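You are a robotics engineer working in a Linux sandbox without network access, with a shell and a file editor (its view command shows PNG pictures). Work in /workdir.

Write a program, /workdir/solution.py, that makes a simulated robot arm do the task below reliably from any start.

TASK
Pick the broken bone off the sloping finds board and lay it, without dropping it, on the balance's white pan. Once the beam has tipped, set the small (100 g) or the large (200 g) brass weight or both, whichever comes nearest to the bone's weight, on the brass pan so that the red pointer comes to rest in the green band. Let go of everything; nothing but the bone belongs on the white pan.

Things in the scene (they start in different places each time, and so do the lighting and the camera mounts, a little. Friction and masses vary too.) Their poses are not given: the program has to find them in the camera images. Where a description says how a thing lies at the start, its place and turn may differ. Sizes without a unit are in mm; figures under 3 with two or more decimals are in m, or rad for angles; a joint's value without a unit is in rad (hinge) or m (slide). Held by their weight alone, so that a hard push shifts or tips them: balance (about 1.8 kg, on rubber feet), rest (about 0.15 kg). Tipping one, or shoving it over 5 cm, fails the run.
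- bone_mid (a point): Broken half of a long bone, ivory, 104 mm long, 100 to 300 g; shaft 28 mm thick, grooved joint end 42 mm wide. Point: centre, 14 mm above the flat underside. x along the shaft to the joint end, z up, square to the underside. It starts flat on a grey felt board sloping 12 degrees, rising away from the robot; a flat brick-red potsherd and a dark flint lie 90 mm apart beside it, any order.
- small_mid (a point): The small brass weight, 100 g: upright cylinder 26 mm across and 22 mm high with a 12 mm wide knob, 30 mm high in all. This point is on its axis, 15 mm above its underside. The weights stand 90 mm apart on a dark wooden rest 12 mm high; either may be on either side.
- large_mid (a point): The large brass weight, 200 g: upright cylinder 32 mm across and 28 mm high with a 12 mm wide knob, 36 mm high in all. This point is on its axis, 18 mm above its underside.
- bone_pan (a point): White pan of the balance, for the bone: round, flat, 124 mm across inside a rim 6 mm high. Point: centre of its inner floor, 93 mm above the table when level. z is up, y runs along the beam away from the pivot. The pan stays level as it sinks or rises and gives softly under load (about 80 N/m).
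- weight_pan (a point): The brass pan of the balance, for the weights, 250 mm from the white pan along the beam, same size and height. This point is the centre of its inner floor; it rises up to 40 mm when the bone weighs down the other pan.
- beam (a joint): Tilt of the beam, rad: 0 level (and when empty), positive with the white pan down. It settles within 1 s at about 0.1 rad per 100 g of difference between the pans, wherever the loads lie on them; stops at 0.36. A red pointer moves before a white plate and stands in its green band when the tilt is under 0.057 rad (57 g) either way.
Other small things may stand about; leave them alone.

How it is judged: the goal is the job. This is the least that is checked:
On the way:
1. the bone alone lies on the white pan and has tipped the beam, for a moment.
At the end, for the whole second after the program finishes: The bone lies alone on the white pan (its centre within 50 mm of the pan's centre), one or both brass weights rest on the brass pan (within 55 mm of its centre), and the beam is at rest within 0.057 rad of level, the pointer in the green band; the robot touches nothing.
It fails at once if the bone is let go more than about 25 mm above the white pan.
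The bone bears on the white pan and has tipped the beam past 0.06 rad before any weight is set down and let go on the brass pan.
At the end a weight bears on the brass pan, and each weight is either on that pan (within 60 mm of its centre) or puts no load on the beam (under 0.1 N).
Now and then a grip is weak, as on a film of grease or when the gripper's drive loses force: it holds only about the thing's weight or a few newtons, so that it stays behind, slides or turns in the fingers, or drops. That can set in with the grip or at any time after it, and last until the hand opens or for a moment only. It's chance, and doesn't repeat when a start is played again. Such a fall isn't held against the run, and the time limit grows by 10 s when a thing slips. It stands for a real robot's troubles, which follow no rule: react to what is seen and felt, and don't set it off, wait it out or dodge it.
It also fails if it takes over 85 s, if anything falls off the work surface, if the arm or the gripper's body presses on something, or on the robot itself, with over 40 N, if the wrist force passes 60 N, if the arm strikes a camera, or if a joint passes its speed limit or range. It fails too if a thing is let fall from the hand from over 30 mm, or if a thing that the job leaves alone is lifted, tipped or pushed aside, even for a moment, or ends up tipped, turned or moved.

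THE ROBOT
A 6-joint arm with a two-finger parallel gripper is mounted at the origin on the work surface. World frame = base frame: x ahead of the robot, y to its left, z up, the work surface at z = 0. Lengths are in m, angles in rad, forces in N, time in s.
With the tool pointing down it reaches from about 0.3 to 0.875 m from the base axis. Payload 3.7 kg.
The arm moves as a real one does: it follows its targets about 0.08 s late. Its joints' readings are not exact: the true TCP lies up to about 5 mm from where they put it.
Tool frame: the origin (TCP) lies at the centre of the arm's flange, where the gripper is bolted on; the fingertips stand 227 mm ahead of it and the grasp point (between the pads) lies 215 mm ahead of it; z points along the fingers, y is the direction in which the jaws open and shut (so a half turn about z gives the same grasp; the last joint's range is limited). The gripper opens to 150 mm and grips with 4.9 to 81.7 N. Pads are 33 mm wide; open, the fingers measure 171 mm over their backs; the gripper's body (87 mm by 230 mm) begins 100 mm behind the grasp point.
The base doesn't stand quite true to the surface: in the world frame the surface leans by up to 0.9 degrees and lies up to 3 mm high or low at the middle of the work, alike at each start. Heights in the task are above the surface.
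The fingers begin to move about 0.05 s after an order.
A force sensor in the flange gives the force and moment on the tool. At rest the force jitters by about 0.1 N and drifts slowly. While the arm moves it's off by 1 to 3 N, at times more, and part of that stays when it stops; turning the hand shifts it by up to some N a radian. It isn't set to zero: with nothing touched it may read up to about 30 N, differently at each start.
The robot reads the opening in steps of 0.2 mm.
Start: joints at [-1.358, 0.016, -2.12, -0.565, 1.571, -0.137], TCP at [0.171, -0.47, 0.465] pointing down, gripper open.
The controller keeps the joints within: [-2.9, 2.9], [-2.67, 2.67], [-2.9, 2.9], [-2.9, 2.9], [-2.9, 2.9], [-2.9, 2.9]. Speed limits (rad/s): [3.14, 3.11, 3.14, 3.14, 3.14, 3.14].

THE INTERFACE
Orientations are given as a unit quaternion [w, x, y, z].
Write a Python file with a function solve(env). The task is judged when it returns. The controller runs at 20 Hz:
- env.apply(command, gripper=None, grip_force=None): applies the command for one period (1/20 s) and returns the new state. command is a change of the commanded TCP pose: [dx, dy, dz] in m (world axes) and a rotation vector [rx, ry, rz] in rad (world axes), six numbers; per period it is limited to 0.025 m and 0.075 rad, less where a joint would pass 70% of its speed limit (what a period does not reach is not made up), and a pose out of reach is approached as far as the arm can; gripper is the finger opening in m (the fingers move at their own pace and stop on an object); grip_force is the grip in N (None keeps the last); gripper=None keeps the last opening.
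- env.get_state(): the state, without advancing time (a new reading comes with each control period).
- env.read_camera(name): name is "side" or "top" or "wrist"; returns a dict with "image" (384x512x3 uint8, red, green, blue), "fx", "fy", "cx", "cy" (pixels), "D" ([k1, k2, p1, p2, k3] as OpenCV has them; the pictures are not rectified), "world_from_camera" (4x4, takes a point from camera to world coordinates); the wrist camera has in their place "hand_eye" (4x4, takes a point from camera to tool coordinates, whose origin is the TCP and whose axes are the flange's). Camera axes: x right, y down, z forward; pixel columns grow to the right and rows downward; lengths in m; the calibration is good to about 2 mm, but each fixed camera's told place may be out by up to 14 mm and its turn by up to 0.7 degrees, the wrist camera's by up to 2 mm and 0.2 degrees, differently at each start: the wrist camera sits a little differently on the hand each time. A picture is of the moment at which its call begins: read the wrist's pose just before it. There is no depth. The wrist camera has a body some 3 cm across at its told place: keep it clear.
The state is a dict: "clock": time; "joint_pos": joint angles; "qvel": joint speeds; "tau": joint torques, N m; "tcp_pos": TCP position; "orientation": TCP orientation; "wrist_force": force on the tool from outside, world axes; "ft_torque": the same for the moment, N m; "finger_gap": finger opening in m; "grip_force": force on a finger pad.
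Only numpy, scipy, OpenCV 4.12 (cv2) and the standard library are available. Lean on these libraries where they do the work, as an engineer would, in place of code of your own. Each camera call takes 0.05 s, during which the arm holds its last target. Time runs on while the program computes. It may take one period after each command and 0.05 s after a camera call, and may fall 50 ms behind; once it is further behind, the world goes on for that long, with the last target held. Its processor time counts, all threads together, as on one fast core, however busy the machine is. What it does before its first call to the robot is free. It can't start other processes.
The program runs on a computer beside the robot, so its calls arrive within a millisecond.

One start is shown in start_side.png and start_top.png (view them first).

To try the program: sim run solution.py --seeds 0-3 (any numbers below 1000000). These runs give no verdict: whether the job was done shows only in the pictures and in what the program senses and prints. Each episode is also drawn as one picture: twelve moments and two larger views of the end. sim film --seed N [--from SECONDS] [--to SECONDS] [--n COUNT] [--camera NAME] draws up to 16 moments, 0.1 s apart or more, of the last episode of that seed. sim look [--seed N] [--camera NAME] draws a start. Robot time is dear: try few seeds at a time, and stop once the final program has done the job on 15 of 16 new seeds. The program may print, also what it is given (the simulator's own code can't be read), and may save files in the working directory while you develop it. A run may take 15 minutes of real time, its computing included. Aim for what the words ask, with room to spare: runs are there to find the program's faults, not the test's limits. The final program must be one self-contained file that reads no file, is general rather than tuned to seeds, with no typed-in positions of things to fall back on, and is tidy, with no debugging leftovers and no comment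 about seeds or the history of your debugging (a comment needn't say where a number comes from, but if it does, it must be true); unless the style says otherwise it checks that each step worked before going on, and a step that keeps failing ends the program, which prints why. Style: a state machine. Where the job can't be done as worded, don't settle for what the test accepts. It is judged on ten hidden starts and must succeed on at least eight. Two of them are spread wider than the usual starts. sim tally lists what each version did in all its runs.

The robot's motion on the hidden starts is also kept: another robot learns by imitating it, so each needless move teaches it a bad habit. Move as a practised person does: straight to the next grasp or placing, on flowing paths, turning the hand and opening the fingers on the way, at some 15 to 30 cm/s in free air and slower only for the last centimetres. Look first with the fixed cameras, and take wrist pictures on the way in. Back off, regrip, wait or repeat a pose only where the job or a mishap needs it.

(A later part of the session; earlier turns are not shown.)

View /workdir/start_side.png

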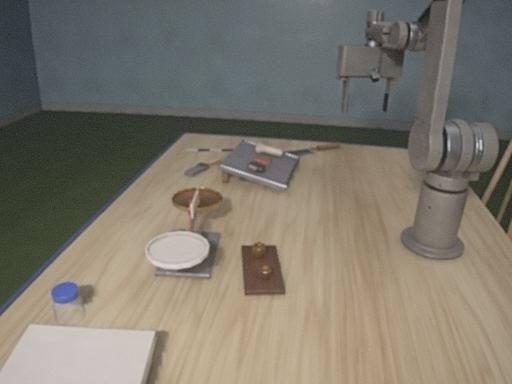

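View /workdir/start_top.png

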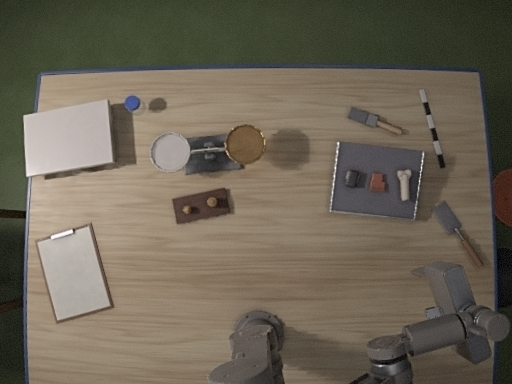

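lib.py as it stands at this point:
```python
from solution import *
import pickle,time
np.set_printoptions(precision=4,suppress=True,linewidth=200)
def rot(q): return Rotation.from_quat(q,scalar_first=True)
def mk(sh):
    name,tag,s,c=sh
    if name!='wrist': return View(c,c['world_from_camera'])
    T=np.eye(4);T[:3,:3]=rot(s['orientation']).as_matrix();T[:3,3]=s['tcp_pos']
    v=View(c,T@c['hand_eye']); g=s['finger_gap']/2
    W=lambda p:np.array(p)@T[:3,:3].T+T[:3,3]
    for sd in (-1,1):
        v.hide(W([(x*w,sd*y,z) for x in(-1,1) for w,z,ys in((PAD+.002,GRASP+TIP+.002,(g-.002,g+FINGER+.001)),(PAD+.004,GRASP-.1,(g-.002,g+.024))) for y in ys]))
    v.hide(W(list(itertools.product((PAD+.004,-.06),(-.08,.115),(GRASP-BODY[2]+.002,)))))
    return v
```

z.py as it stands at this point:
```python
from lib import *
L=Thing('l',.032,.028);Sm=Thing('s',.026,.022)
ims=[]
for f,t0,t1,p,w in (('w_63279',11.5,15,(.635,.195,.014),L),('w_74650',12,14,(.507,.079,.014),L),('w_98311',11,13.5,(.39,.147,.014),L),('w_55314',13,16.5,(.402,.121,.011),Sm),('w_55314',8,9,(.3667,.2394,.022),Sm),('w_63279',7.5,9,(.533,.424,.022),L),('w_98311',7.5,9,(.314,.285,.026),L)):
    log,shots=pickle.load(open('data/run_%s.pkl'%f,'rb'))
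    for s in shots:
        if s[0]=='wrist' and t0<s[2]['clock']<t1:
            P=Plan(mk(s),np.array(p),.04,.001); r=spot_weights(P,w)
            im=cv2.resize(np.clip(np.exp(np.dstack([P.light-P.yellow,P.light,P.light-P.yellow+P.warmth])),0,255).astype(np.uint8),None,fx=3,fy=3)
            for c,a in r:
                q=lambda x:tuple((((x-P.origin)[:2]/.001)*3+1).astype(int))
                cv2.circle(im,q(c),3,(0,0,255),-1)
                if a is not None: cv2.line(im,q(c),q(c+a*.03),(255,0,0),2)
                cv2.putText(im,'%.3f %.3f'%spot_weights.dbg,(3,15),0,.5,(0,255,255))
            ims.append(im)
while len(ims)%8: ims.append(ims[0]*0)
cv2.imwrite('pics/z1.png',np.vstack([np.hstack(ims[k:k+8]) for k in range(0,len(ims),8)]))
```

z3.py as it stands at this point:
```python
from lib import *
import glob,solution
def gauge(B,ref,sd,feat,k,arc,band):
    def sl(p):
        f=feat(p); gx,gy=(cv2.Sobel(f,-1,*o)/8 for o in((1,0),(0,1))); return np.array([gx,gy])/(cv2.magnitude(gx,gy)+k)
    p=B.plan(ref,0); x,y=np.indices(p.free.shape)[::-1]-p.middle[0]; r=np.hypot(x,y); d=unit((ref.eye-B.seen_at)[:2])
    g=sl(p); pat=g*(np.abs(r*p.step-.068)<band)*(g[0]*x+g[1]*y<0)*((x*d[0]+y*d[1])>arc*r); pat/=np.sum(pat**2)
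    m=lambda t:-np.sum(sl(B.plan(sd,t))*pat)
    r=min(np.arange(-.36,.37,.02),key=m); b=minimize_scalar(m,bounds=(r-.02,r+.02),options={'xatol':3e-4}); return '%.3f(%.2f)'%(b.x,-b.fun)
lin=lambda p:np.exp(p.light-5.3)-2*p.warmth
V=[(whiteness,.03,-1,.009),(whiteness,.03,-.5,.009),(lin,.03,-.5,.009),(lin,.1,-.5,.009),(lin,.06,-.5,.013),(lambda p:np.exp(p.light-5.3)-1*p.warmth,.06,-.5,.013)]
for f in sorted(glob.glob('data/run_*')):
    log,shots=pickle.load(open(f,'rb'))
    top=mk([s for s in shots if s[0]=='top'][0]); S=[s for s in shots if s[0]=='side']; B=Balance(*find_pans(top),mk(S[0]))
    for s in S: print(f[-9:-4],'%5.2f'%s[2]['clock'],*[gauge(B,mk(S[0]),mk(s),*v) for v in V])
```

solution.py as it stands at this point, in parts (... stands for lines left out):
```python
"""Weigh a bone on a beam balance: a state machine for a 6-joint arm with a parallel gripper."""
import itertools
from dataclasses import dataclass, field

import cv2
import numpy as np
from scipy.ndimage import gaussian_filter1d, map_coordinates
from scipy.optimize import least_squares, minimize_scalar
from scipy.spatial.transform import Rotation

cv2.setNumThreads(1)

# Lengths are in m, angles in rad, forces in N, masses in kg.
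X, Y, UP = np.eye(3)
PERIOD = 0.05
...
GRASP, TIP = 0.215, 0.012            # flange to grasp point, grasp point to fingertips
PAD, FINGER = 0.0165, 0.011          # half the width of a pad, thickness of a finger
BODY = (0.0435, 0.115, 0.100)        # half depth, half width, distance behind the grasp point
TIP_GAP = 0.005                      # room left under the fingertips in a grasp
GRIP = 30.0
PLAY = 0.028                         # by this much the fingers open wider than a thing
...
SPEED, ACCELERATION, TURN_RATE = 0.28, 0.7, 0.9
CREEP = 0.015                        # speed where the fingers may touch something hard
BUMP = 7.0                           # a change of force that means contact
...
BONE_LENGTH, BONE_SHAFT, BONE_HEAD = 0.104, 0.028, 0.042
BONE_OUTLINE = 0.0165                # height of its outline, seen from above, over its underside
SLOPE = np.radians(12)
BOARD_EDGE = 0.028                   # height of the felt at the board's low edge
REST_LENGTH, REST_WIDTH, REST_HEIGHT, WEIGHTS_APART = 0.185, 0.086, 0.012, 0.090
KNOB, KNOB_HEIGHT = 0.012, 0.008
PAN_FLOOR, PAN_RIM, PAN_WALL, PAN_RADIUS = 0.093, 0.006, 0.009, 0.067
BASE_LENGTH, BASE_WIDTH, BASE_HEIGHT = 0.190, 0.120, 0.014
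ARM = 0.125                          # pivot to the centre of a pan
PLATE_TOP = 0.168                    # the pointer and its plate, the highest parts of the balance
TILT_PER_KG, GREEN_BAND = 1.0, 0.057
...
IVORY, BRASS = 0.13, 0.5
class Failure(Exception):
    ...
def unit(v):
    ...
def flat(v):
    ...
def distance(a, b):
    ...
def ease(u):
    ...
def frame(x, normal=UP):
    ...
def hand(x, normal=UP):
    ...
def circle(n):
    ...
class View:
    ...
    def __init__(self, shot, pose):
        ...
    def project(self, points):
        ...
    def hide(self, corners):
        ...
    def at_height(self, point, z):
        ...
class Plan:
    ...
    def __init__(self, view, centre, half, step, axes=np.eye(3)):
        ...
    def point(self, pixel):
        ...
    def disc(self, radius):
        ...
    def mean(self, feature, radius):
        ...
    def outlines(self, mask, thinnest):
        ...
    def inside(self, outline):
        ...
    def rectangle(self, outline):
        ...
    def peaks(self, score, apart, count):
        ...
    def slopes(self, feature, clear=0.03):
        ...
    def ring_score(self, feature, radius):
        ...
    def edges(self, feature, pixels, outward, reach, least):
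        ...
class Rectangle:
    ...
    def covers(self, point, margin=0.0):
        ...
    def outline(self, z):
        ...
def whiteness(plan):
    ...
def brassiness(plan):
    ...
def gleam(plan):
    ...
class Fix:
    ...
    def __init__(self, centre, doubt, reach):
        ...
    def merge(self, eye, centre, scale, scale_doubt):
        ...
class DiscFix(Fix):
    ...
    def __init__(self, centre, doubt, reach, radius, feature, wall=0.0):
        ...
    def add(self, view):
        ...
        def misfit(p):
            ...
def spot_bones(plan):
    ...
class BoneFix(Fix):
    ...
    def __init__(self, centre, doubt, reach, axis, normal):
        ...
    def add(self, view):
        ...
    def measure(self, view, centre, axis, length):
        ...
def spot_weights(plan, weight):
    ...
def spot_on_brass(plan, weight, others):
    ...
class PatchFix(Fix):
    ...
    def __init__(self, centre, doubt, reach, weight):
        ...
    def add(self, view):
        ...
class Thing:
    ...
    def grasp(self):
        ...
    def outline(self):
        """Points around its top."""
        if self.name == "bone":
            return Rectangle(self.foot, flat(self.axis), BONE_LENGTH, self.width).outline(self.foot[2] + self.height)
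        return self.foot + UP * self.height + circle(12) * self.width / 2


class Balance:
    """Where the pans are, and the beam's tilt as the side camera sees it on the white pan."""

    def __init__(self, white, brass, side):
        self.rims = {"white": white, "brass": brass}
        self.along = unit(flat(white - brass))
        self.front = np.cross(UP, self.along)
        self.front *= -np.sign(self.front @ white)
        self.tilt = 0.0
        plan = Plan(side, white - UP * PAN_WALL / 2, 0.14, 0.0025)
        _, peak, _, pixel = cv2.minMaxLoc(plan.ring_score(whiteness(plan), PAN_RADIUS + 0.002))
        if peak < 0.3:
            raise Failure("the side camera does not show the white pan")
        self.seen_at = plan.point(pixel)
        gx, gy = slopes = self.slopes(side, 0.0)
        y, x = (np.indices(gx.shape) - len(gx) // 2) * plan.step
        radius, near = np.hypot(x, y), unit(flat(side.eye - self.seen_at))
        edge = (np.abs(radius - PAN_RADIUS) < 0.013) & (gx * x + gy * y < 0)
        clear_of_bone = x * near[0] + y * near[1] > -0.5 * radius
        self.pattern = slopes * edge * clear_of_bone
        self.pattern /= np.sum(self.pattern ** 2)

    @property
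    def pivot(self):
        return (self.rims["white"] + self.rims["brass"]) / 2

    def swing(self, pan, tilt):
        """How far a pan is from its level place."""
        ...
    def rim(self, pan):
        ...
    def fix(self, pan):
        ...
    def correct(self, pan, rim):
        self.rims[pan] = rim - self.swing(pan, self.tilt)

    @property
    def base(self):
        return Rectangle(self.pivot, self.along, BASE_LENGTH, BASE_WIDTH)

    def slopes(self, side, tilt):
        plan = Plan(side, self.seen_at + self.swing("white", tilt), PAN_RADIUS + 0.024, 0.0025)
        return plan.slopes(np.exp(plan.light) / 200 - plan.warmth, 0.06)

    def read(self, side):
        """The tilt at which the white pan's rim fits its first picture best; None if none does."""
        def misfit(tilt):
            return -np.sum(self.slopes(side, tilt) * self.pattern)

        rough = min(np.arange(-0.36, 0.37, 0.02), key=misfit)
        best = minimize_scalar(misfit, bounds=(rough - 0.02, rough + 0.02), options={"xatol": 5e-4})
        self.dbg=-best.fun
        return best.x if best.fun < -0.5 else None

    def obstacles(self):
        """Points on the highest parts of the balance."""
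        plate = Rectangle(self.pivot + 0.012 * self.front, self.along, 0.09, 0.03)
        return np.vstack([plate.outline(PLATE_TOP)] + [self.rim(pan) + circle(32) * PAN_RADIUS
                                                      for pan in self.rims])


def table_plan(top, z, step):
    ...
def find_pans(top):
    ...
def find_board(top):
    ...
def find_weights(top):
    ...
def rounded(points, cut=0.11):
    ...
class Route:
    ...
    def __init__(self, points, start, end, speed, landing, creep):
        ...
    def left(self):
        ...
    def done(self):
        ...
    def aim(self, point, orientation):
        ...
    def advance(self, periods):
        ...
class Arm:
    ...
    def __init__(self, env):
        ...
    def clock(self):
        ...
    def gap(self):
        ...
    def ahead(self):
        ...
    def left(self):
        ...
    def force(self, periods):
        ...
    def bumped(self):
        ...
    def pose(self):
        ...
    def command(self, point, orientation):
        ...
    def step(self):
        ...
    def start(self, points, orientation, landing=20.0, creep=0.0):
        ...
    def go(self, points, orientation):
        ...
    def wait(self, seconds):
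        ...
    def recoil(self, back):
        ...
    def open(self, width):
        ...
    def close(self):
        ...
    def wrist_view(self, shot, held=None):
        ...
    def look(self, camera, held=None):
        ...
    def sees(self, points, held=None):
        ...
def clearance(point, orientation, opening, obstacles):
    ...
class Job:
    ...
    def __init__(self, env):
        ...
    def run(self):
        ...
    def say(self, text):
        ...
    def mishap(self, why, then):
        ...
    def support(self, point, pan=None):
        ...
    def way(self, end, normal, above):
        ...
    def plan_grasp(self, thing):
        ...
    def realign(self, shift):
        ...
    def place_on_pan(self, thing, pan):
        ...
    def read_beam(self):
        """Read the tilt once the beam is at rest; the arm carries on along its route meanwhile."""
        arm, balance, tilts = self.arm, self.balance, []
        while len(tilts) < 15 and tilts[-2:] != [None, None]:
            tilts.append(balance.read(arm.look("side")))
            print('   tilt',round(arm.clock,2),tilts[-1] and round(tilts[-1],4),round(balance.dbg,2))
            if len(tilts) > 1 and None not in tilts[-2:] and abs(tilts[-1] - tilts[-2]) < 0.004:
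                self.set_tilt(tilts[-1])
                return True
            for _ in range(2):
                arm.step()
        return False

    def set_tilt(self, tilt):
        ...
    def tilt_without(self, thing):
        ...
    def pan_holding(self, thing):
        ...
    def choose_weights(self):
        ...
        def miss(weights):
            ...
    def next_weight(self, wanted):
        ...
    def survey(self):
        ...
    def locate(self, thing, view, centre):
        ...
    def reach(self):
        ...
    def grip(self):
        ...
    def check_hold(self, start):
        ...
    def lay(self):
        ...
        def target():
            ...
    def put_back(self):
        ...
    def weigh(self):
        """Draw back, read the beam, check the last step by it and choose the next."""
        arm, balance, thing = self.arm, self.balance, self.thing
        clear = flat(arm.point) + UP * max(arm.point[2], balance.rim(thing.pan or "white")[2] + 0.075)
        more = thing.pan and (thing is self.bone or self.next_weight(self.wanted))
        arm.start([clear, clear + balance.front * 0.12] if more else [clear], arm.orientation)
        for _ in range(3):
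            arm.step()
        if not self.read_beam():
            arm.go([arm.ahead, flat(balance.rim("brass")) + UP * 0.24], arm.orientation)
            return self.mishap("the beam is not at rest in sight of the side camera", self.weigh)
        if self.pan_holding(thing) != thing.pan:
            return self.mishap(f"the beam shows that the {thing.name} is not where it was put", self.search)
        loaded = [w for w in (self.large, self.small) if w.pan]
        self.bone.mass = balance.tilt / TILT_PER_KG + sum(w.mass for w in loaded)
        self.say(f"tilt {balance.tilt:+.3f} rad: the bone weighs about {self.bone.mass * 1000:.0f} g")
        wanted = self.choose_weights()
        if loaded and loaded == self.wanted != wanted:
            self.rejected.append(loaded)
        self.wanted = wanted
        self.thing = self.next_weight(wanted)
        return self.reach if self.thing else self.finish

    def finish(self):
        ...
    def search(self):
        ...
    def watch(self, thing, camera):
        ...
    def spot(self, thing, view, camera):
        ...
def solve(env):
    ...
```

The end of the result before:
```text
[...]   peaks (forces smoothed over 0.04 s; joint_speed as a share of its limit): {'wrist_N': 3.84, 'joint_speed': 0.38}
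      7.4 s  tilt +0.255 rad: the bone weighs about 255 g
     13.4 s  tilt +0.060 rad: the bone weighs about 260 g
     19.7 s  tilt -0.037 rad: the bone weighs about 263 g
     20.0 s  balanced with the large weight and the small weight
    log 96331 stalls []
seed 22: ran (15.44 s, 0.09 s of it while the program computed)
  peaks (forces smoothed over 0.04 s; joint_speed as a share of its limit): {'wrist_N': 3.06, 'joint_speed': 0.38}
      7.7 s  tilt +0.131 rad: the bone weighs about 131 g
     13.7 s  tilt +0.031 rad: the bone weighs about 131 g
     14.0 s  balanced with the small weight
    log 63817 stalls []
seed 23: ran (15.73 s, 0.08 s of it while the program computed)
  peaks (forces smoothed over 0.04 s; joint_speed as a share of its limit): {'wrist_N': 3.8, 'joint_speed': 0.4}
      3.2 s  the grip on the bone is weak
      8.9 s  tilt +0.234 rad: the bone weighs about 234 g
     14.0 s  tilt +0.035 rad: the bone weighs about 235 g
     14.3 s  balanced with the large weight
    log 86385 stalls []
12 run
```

```bash
cd /workdir; cat > z.py <<'E'
from lib import *
import glob
rows=[]
for f in sorted(glob.glob('data/run_n_*')):
    log,shots=pickle.load(open(f,'rb'))
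    top=mk([s for s in shots if s[0]=='top'][0]); S=[s for s in shots if s[0]=='side']; B=Balance(*find_pans(top),mk(S[0]))
    print(f[-9:-4],*['%.1f:%.3f(%.2f)'%(s[2]['clock'],B.read(mk(s)) or 9,B.dbg) for s in S])
    if f[-9:-4] in('76590','69805','97377'):
        r=[]
        for s in (S[0],S[2],S[-2],S[-1]):
            v=mk(s); u=v.project(B.seen_at)[0].astype(int); r.append(cv2.resize(v.image[u[1]-45:u[1]+40,u[0]-55:u[0]+55,::-1],None,fx=4.5,fy=4.5,interpolation=cv2.INTER_CUBIC))
        rows.append(np.hstack(r))
cv2.imwrite('pics/z1.png',np.vstack(rows))
E
python3 z.py; grep -A28 "seed 16:" out.txt; ls pics | grep _16
```

View /workdir/pics/z1.png

```text
02286 0.1:-0.000(1.00) 7.5:0.134(0.89) 7.7:0.132(0.90) 13.9:0.033(0.93) 14.2:0.032(0.93) 14.5:0.032(0.93)
63817 0.1:0.006(1.01) 7.5:0.132(0.83) 7.7:0.131(0.84) 13.5:0.031(0.83) 13.7:0.031(0.83) 14.1:0.032(0.82)
69805 0.1:0.009(1.01) 7.4:0.264(0.88) 7.6:0.262(0.91) 13.1:0.045(0.86) 13.2:0.046(0.86) 14.1:0.045(0.86)
76590 0.1:0.011(1.01) 6.6:0.186(0.78) 6.8:0.186(0.80) 12.7:-0.030(0.86) 12.9:-0.029(0.86) 13.3:-0.031(0.86)
80085 0.1:0.006(1.01) 6.7:0.283(0.72) 6.9:0.265(0.77) 7.1:0.268(0.81) 13.5:0.065(0.88) 13.7:0.065(0.87) 22.2:-0.036(0.87) 22.4:-0.037(0.86) 22.8:-0.037(0.86)
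86385 0.1:0.010(1.01) 8.5:0.241(0.86) 8.7:0.234(0.92) 8.9:0.234(0.93) 13.8:0.034(0.94) 14.0:0.035(0.93) 14.4:0.036(0.94)
87603 0.1:0.005(1.00) 7.2:0.185(0.87) 7.4:0.186(0.86) 12.4:-0.019(0.92) 12.6:-0.015(0.91) 12.8:-0.015(0.92) 13.0:-0.015(0.92)
94724 0.1:0.013(1.02) 7.1:0.317(0.93) 7.3:0.309(0.93) 7.5:0.308(0.94) 12.5:0.104(0.92) 12.7:0.109(0.92) 12.9:0.109(0.92) 18.6:0.009(0.91) 18.8:0.012(0.92) 19.1:0.010(0.91)
96331 0.1:0.014(1.03) 7.0:0.262(0.94) 7.2:0.257(0.95) 7.4:0.255(0.96) 13.2:0.058(0.96) 13.4:0.060(0.96) 19.5:-0.040(0.99) 19.7:-0.037(0.98) 20.0:-0.036(0.98)
97377 0.1:-0.000(1.00) 7.1:0.152(0.94) 7.3:0.149(0.93) 12.5:0.054(0.96) 12.7:0.052(0.96) 13.1:0.052(0.96)
98115 0.1:-0.000(1.00) 7.9:0.224(0.95) 8.1:0.214(0.95) 8.3:0.214(0.95) 13.6:0.014(0.95) 13.8:0.017(0.95) 14.2:0.015(0.95)
98959 0.1:0.011(1.01) 7.3:0.243(0.83) 7.5:0.229(0.87) 7.7:0.229(0.84) 13.5:0.023(0.92) 13.7:0.026(0.91) 14.1:0.025(0.91)
seed 16: ran (15.4 s)
  peaks (forces smoothed over 0.04 s; joint_speed as a share of its limit): {'wrist_N': 4.1, 'joint_speed': 0.35}
  printed:
       fix 1.75 0.252 1 [ 0.5413 -0.1552  0.0424]
       fix 2.05 0.198 2 [ 0.5373 -0.1599  0.0509]
       fix 2.3 0.141 3 [ 0.5362 -0.1611  0.0537]
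       fix 2.5 0.085 4 [ 0.5357 -0.1616  0.0552]
       gap 0.025842
       pan 5.65 0.199 1 [0.5048 0.324  0.0988]
       pan 5.9 0.129 2 [0.5051 0.324  0.0984]
       pan 6.15 0.067 3 [0.5053 0.3241 0.0978]
       felt 0.24778331411306187
       tilt 7.4 0.2643 0.88
       tilt 7.6 0.2619 0.91
      7.6 s  tilt +0.262 rad: the bone weighs about 262 g
       fix 8.4 0.123 1 [0.3516 0.4155 0.011 ]
       fix 8.6 0.068 2 [0.3516 0.4156 0.0109]
       gap 0.031328999999999996
       pan 11.2 0.226 1 [0.5498 0.0835 0.1298]
       pan 11.45 0.156 2 [0.5503 0.0829 0.1284]
       pan 11.7 0.091 3 [0.5504 0.0829 0.1283]
       felt 0.2
       tilt 13.05 0.0449 0.86
       tilt 13.25 0.0462 0.86
     13.2 s  tilt +0.046 rad: the bone weighs about 246 g
     14.0 s  balanced with the large weight
    log 69805 stalls []
seed 17: ran (15.59 s, 0.09 s of it while the program computed)
  peaks (forces smoothed over 0.04 s; joint_speed as a share of its limit): {'wrist_N': 3.91, 'joint_speed': 0.4}
film_43_16.png
```

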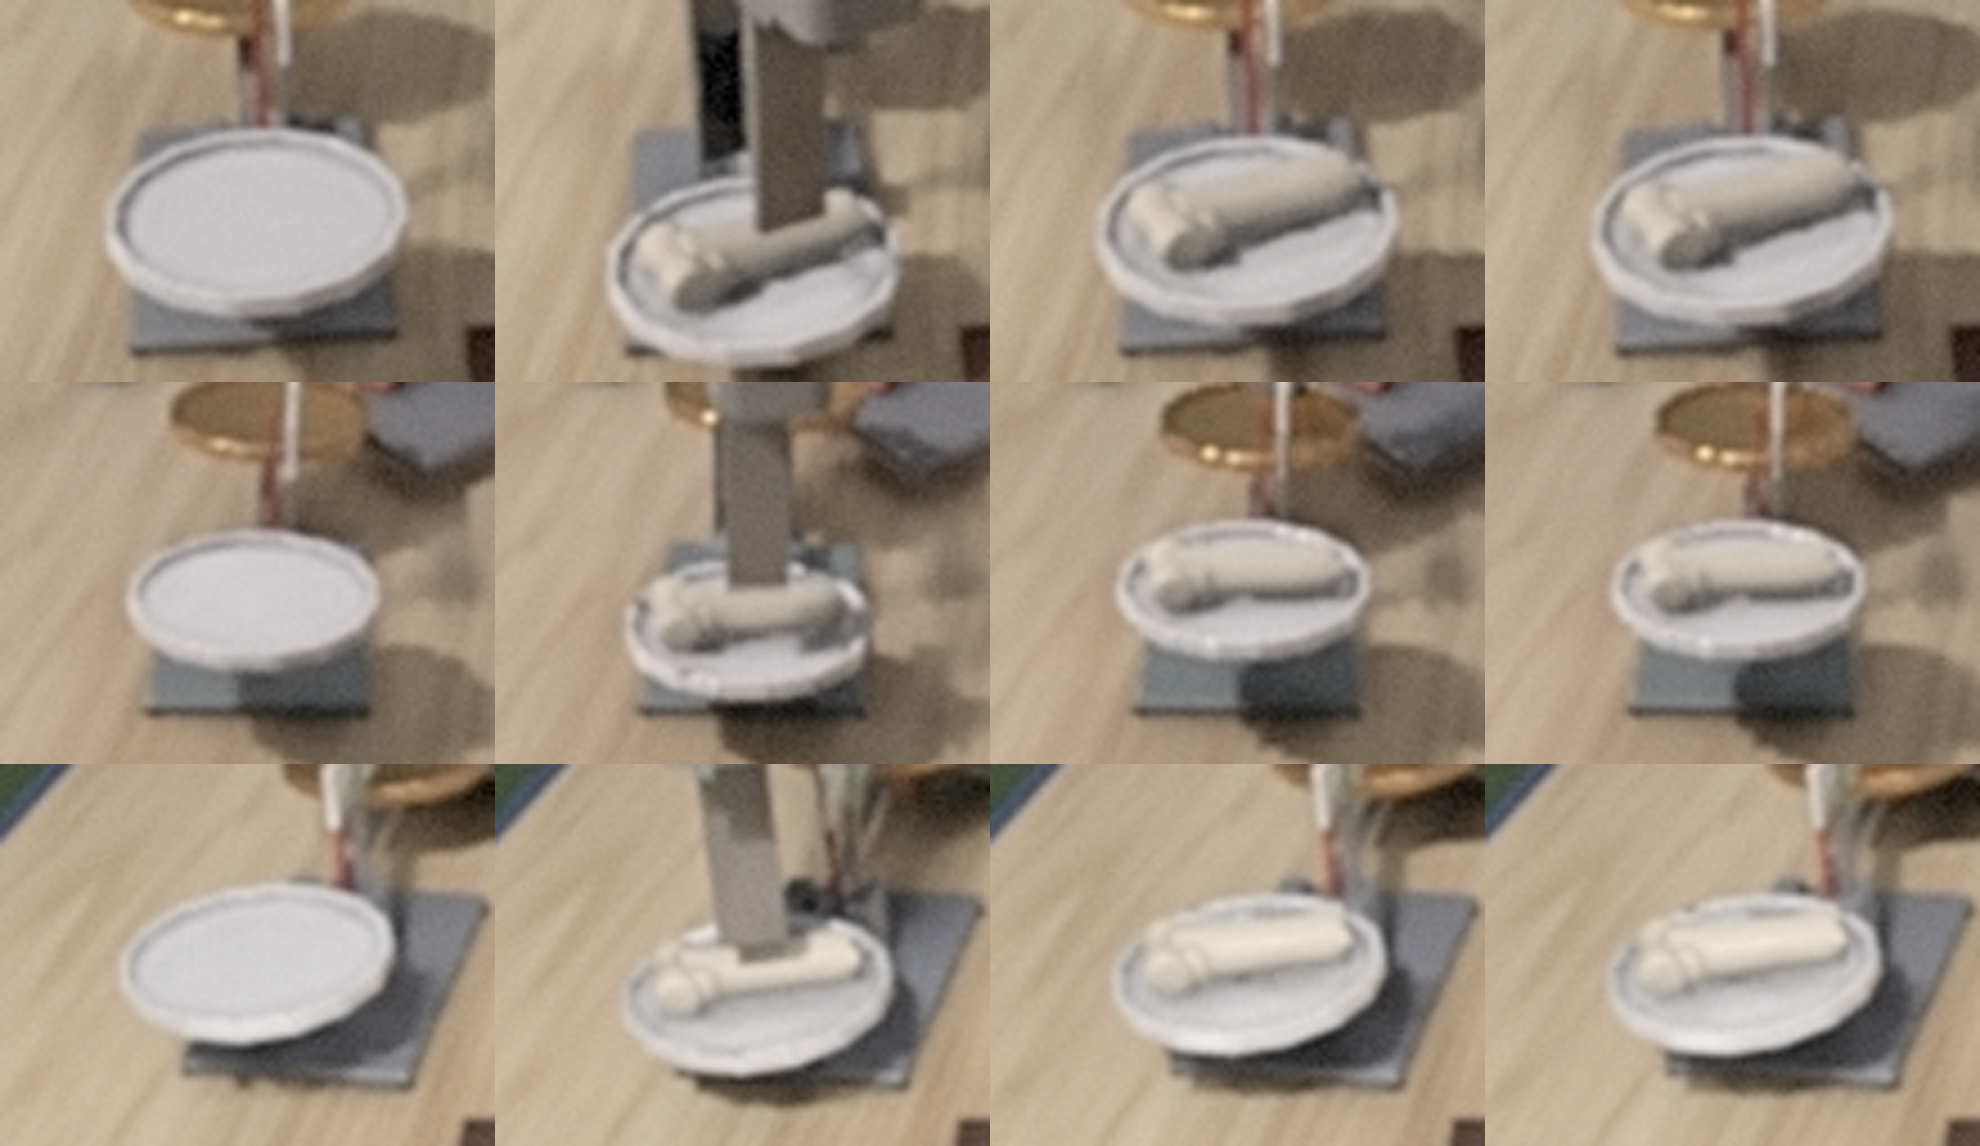

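```bash
cd /workdir; cat > z3.py <<'E'
from lib import *
import glob,solution
def pl(B,v,t,st=.002): return Plan(v,B.seen_at+B.swing('white',t),.1,st)
def edge(B,ref,sd,t0,wm,arcs):
    near=unit(flat(ref.eye-B.seen_at)); a0=np.arctan2(near[1],near[0])
    a=a0+np.radians(arcs); o=np.c_[np.cos(a),np.sin(a)]
    f=lambda p:np.exp(p.light)/200-wm*p.warmth
    p0=pl(B,ref,0); e0,g0=p0.edges(f(p0),p0.middle+o*.069/p0.step,o,7,.01)
    t=t0
    for _ in range(2):
        p=pl(B,sd,t); e,g=p.edges(f(p),e0,o,4,.01); g&=g0
        d=B.swing('white',t+.01)-B.swing('white',t); c=B.seen_at+B.swing('white',t)
        m=(sd.at_height(c+d,c[2])-c)[:2]/.01/p.step
        k=(o@m)[g]; r=((e-e0)*o).sum(1)[g]
        t+=least_squares(lambda x:(r-k*x)/.4,0.,loss='soft_l1',x_scale=.01).x[0]
    return t
def ssd(B,ref,sd,t0,wm,k,lo,hi,arc):
    S=lambda v,t:(lambda p:p.slopes(np.exp(p.light)/200-wm*p.warmth,k))(pl(B,v,t))
    s0=S(ref,0); y,x=(np.indices(s0[0].shape)-50)*.002; near=unit(flat(ref.eye-B.seen_at)); u=x*near[0]+y*near[1]; v=x*near[1]-y*near[0]
    r=np.hypot(u-np.clip(u,-.006,.006),v); m=(r>lo)&(r<hi)&(u>arc*np.hypot(x,y))
    c=lambda t:np.sum(np.sqrt(((S(sd,t)-s0)**2).sum(0)+.02)*m)
    return minimize_scalar(c,bounds=(t0-.03,t0+.03),options={'xatol':2e-4}).x
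N=np.arange(-70,71,3); A=np.r_[N,np.arange(110,251,3)]
V={'old':lambda B,r,s,t:t,'e1':lambda *a:edge(*a,1,N),'e.3':lambda *a:edge(*a,.3,N),'eA':lambda *a:edge(*a,.5,A),
 's1':lambda *a:ssd(*a,1,.03,.052,.071,-.5),'s.3':lambda *a:ssd(*a,.3,.02,.052,.071,-.5),'sA':lambda *a:ssd(*a,.5,.02,.054,.071,-1),'sin':lambda *a:ssd(*a,.0,.015,.05,.064,-1),'sA2':lambda *a:ssd(*a,.5,.04,.052,.069,-1)}
print(' '*17,*[k.ljust(6) for k in V]); R=[]
for f in sorted(glob.glob('data/run_[nwab]_*')):
    log,shots=pickle.load(open(f,'rb'))
    top=mk([s for s in shots if s[0]=='top'][0]); S=[s for s in shots if s[0]=='side']; ref=mk(S[0]); B=Balance(*find_pans(top),ref)
    T=[(B.read(mk(s)),s) for s in S[1:]]; T=[x for x in T if x[0] is not None]
    G=[T[i] for i in range(len(T)) if i==len(T)-1 or abs(T[i+1][0]-T[i][0])>.05]
    if len(G)>1 and abs(G[0][0])<.05: G=G[1:]
    E=np.array([[fn(B,ref,mk(s),t) for fn in V.values()] for t,s in G])
    if len(E)<2: continue
    for d in -np.diff(E,axis=0):
        w=round(d[0],1); R.append(d-w); print(f[-11:-4],'step %.1f '%w,*['%+6.1f'%(x*1e3) for x in d-w])
    print(' '*8,'end    ',*['%+6.1f'%(x*1e3) for x in E[-1]])
print(np.mean(R,0)*1e3,np.std(R,0)*1e3)
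E
python3 z3.py
```

```text
                  old    e1     e.3    eA     s1     s.3    sA     sin    sA2   
a_60583 step 0.2    +1.3   -5.4   -6.3   -8.4   -4.9   -4.8   -7.2   -7.2   -6.9
         end      +26.8  +25.7  +25.8  +26.8  +27.2  +27.2  +27.6  +29.7  +27.8
a_87925 step 0.1    -9.3   -6.5   -7.2   -5.5   -8.3   -7.2   -4.4   -5.2   -4.1
         end      +30.9  +28.4  +28.1  +28.9  +25.6  +25.6  +27.7  +29.9  +27.7
b_02197 step 0.2   -15.8  -14.4  -15.6   -9.8  -18.5  -15.8  -11.7   -9.7  -11.6
b_02197 step 0.1    -2.8   -1.8   -2.2   -2.3   -3.8   -3.7   -3.6   -1.9   -1.5
         end      -19.2  -22.9  -22.8  -24.1  -23.1  -23.2  -25.5  -23.2  -25.5
b_67390 step 0.1    +1.1   -0.9   -1.5   +0.3   -2.7   -1.0   +1.7   +2.8   +1.2
         end      +34.2  +20.1  +19.8  +19.5  +20.1  +20.0  +17.2  +21.0  +17.8
b_80201 step 0.2    -6.6  -11.3  -13.0  -13.4  -12.0   -8.4  -14.3  -10.7  -16.0
         end       +5.0   -1.0   -1.3   -0.4   -1.2   -3.8   -1.2   -0.4   -1.2
n_02286 step 0.1    -0.2   +0.1   -1.4   -1.5   -1.5   -2.8   -4.7   -3.0   -3.2
         end      +32.3  +33.0  +33.3  +34.0  +32.4  +32.8  +35.2  +41.0  +35.3
n_63817 step 0.1    -0.4   -1.5   -2.5   +0.0   -0.6   -0.8   +0.9   -0.4   +0.7
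         end      +31.8  +23.7  +23.2  +24.5  +22.3  +22.6  +23.1  +24.9  +23.1
n_69805 step 0.2   +17.2   +2.4   -1.2   -1.7   -1.1   -1.6   -2.1   -3.2   -2.6
         end      +44.7  +37.3  +37.4  +36.1  +35.3  +35.8  +35.2  +35.9  +35.6
n_76590 step 0.2   +16.3  +10.4   +7.0   +6.3   +7.6   +7.3   +5.9   +8.9   +5.5
         end      -30.7  -48.6  -47.7  -47.8  -39.4  -40.8  -47.0  -46.6  -46.6
n_80085 step 0.2    +2.3   -9.1   -9.3   -5.5   -4.5   -3.9   -3.8   -4.7   -3.1
n_80085 step 0.1    +2.6   +0.8   +0.4   +1.6   +0.4   -0.7   +2.1   +3.2   +1.3
         end      -37.3  -43.9  -43.3  -43.8  -43.7  -43.6  -43.2  -43.3  -43.8
n_86385 step 0.2    -2.3   -9.3  -10.8   -6.6   -3.9   -1.8   -1.9   -3.1   -2.2
         end      +35.9  +28.8  +28.2  +28.0  +24.8  +24.4  +27.2  +27.6  +27.4
n_87603 step 0.2    +1.3   -7.3   -7.6   -5.5   -7.5   -4.0   -1.4   -0.2   -1.5
         end      -15.3  -19.5  -20.6  -19.6  -20.8  -20.7  -20.7  -20.7  -20.7
n_94724 step 0.2    -1.7  -12.5  -13.0  -14.8  -14.9  -15.0  -13.7  -13.4  -13.3
n_94724 step 0.1    -0.9   +0.6   -1.4   +0.8   -1.4   -0.6   -1.3   +0.8   -1.3
         end      +10.4   +3.9   +4.9   -1.1   -1.6   -1.8   -1.7   -1.6   -1.7
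n_96331 step 0.2    -5.0   -9.3  -11.5   -8.9  -12.6  -11.0  -12.7  -11.4  -15.7
n_96331 step 0.1    -3.7   -2.3   -2.8   -2.2   -4.7   -4.6   -4.7   -5.7   -3.9
         end      -36.3  -50.3  -50.8  -51.0  -51.9  -52.4  -52.3  -50.6  -52.0
n_97377 step 0.1    -2.7   -3.9   -5.4   -5.2   -5.8   -5.9   -8.5   -4.8   -7.0
         end      +51.9  +53.9  +53.1  +55.0  +53.0  +52.3  +54.7  +57.8  +54.7
n_98115 step 0.2    -1.5   -1.6   -4.3   -1.8   -5.4   -6.0   -3.4   +1.6   -4.6
         end      +15.3  +14.9  +14.9  +16.1  +15.1  +16.1  +17.4  +21.0  +19.5
n_98959 step 0.2    +4.4   +0.2   -0.9   -0.7   -1.3   -0.4   -3.5   -0.0   -2.9
         end      +25.1  +15.7  +15.7  +14.3  +13.4  +12.0  +13.3  +15.1  +13.3
w_55314 step 0.1    -0.7   -1.5   -2.6   -2.3   -1.5   +1.2   -0.9   +2.4   -0.6
         end      +11.5   +4.6   +3.8   +4.8   +2.8   +0.5   +4.3   +5.6   +4.6
w_63279 step 0.2   -11.1  -12.9  -15.5  -13.7  -18.5  -18.4  -15.9  -13.7  -16.7
w_63279 step 0.1    -1.1   -1.4   -1.6   -1.8   -1.4   -0.5   -3.7   -0.6   -3.1
         end       -7.0  -12.6  -12.9  -13.1  -11.2  -11.4  -11.8  -11.8  -11.9
w_74650 step 0.2    -0.3   -3.6   -4.7   -2.5   -6.2   -3.1   -2.4   -1.3   -3.1
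         end      +13.4   +5.0   +6.1   +3.9   +4.0   +2.8   +3.2   +4.1   +3.1
w_98311 step 0.2    -0.5   -1.0   -3.9   +0.1   -0.7   -0.2   -0.1   -0.1   -0.2
         end       -2.5  -11.7  -11.8  -13.9  -16.7  -17.1  -15.3  -15.3  -15.3
[-0.7783 -3.9716 -5.3335 -4.041  -5.2222 -4.3684 -4.4329 -3.0979 -4.4722] [6.6559 5.5274 5.3224 4.9823 5.8872 5.5456 5.35   5.3776 5.6235]
```

```bash
cd /workdir; python3 - <<'E'
s=open('solution.py').read()
def rep(a,b,n=1):
    global s
    assert s.count(a)==n,(s.count(a),a)
    s=s.replace(a,b)
def between(a,b,new):
    global s
    i=s.index(a); j=s.index(b,i); s=s[:i]+new+s[j:]
between("class Balance:","    @property\n    def pivot",'''class Balance:
    """Where the pans are, and the beam's tilt as the side camera sees it on the white pan."""

    def __init__(self, white, brass, side):
        self.rims = {"white": white, "brass": brass}
        self.along = unit(flat(white - brass))
        self.front = np.cross(UP, self.along)
        self.front *= -np.sign(self.front @ white)
        self.tilt = 0.0
        plan = Plan(side, white - UP * PAN_WALL / 2, 0.14, 0.0025)
        _, peak, _, pixel = cv2.minMaxLoc(plan.ring_score(whiteness(plan), PAN_RADIUS + 0.002))
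        if peak < 0.3:
            raise Failure("the side camera does not show the white pan")
        self.seen_at = plan.point(pixel)
        plan, feature = self.picture(side, 0.0)
        outward = circle(120)
        outward = outward[np.abs(outward @ unit(flat(side.eye - self.seen_at))) > 0.33, :2]
        edge, good = plan.edges(feature, plan.middle + outward * (PAN_RADIUS + 0.002) / plan.step,
                                outward, 7, 0.01)
        self.edge, self.outward = edge[good], outward[good]

''')
between("    def slopes(self, side, tilt):","    def obstacles",'''    def picture(self, side, tilt):
        """The side view of where the white pan is at that tilt."""
        plan = Plan(side, self.seen_at + self.swing("white", tilt), PAN_RADIUS + 0.025, 0.002)
        return plan, np.exp(plan.light) / 200 - 0.5 * plan.warmth

    def read(self, side):
        """The tilt that brings the white pan's edge to where it was when level; None if none does."""
        def match(tilt):
            plan, feature = self.picture(side, tilt)
            slopes = [map_coordinates(g, self.edge.T[::-1], order=1) for g in plan.slopes(feature, 0.02)]
            return -np.mean(np.sum(slopes * self.outward.T, axis=0))

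        score, tilt = max((match(tilt), tilt) for tilt in np.arange(-0.36, 0.37, 0.02))
        self.dbg=score
        if score < 0.25:
            return None
        for _ in range(2):
            plan, feature = self.picture(side, tilt)
            edge, good = plan.edges(feature, self.edge, self.outward, 4, 0.01)
            here, lower = (self.seen_at + self.swing("white", t) for t in (tilt, tilt + 0.01))
            rate = self.outward[good] @ (side.at_height(lower, here[2]) - here)[:2] / (0.01 * plan.step)
            moved = np.sum((edge - self.edge) * self.outward, axis=1)[good]
            tilt += least_squares(lambda change: moved - rate * change, 0.0, loss="soft_l1",
                                  f_scale=0.4, x_scale=0.01).x[0]
        return tilt

    @property
    def excess(self):
        """By how much the load on the white pan is the greater."""
        return self.tilt / np.cos(self.tilt) / TILT_PER_KG

''')
rep("import least_squares, minimize_scalar","import least_squares")
rep("self.bone.mass = balance.tilt / TILT_PER_KG +","self.bone.mass = balance.excess +")
rep("tilts[-2]) < 0.004","tilts[-2]) < 0.003")
open('solution.py','w').write(s)
E
cat > z.py <<'E'
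from lib import *
import glob
R=[]
for f in sorted(glob.glob('data/run_[nwabt]_*')):
    log,shots=pickle.load(open(f,'rb'))
    top=mk([s for s in shots if s[0]=='top'][0]); S=[s for s in shots if s[0]=='side']; B=Balance(*find_pans(top),mk(S[0]))
    t=time.time(); T=[(B.read(mk(s)),B.dbg) for s in S]; t=(time.time()-t)/len(S)
    print(f[-11:-4],len(B.edge),'%.3f'%t,*['%.0f(%.2f)'%((9 if a is None else a/np.cos(a))*1e3,b) for a,b in T])
E
python3 z.py
```

```text
a_60583 90 0.029 0(0.66) 222(0.58) 223(0.63) 26(0.60) 26(0.60) 27(0.60)
a_87925 94 0.026 0(0.80) 124(0.70) 124(0.78) 29(0.77) 28(0.76) 29(0.76)
b_02197 96 0.019 0(0.78) 1(0.78) 1(0.77) 0(0.78) 0(0.78) 282(0.70) 272(0.70) 273(0.77) 74(0.78) 74(0.78) -22(0.78) -23(0.78) -24(0.77)
b_67390 94 0.021 1(0.74) 2(0.73) 3(0.73) 2(0.75) 2(0.74) 131(0.57) 120(0.59) 120(0.62) 19(0.69) 20(0.69) 20(0.69)
b_80201 88 0.023 -0(0.67) 0(0.67) 1(0.67) 1(0.66) 0(0.65) 193(0.56) 189(0.57) -27(0.65) -5(0.67) 4(0.67) 1(0.67) -0(0.67)
b_96523 84 0.023 -2(0.80) -2(0.78) -1(0.79) -1(0.79)
n_02286 93 0.025 -0(0.72) 133(0.62) 133(0.61) 34(0.69) 34(0.69) 34(0.68)
n_63817 96 0.018 0(0.76) 122(0.44) 125(0.49) 24(0.65) 24(0.65) 24(0.64)
n_69805 92 0.021 1(0.80) 240(0.60) 241(0.66) 34(0.73) 37(0.73) 36(0.74)
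n_76590 94 0.027 1(0.75) 159(0.63) 158(0.64) -48(0.75) -48(0.75) -47(0.75)
n_80085 94 0.022 0(0.69) 267(0.58) 258(0.60) 261(0.69) 56(0.69) 58(0.70) -46(0.67) -43(0.66) -44(0.67)
n_86385 96 0.023 0(0.81) 231(0.60) 229(0.68) 227(0.77) 24(0.80) 27(0.80) 28(0.79)
n_87603 86 0.022 0(0.77) 174(0.59) 177(0.65) -25(0.74) -20(0.75) -18(0.75) -20(0.75)
n_94724 92 0.022 2(0.78) 308(0.62) 302(0.64) 297(0.78) 91(0.76) 98(0.77) 100(0.78) -3(0.79) -1(0.78) -1(0.78)
n_96331 93 0.022 0(0.68) 252(0.54) 244(0.49) 245(0.60) 45(0.66) 46(0.66) -53(0.65) -50(0.64) -51(0.64)
n_97377 89 0.022 -0(0.72) 154(0.64) 152(0.62) 56(0.70) 55(0.70) 55(0.69)
n_98115 90 0.022 -1(0.73) 227(0.66) 215(0.71) 219(0.75) 15(0.70) 16(0.70) 16(0.71)
n_98959 92 0.023 1(0.75) 225(0.60) 218(0.63) 218(0.74) 11(0.73) 14(0.74) 14(0.73)
t_63279 94 0.025 0(0.72) 282(0.58) 281(0.66) 281(0.61) 282(0.55) 279(0.38) 285(0.32) 276(0.34) 277(0.37) 278(0.37) 280(0.70)
t_79081 94 0.026 0(0.74) 233(0.63) 235(0.69) 234(0.71) 234(0.71) 234(0.71) 233(0.71)
t_91177 92 0.020 -0(0.70) 232(0.62) 237(0.64) 236(0.64) 237(0.64) 237(0.64) 35(0.62) 34(0.62) 34(0.62) 34(0.62) 34(0.59)
w_55314 94 0.018 0(0.78) 103(0.67) 104(0.67) 104(0.74) 104(0.74) 103(0.74) 103(0.74) 4(0.73) 4(0.73) 5(0.73)
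w_63279 94 0.018 0(0.72) 288(0.57) 278(0.57) 281(0.69) 282(0.69) 282(0.69) 87(0.70) 86(0.70) -14(0.70) -14(0.69) -13(0.69)
w_74650 86 0.021 0(0.74) 210(0.57) 202(0.66) 204(0.74) 205(0.75) 204(0.75) -4(0.75) 3(0.75) 4(0.74) 3(0.75)
w_98311 94 0.018 1(0.83) 193(0.54) 188(0.64) 190(0.81) 189(0.81) 189(0.81) -19(0.83) -15(0.82) -14(0.82)
```

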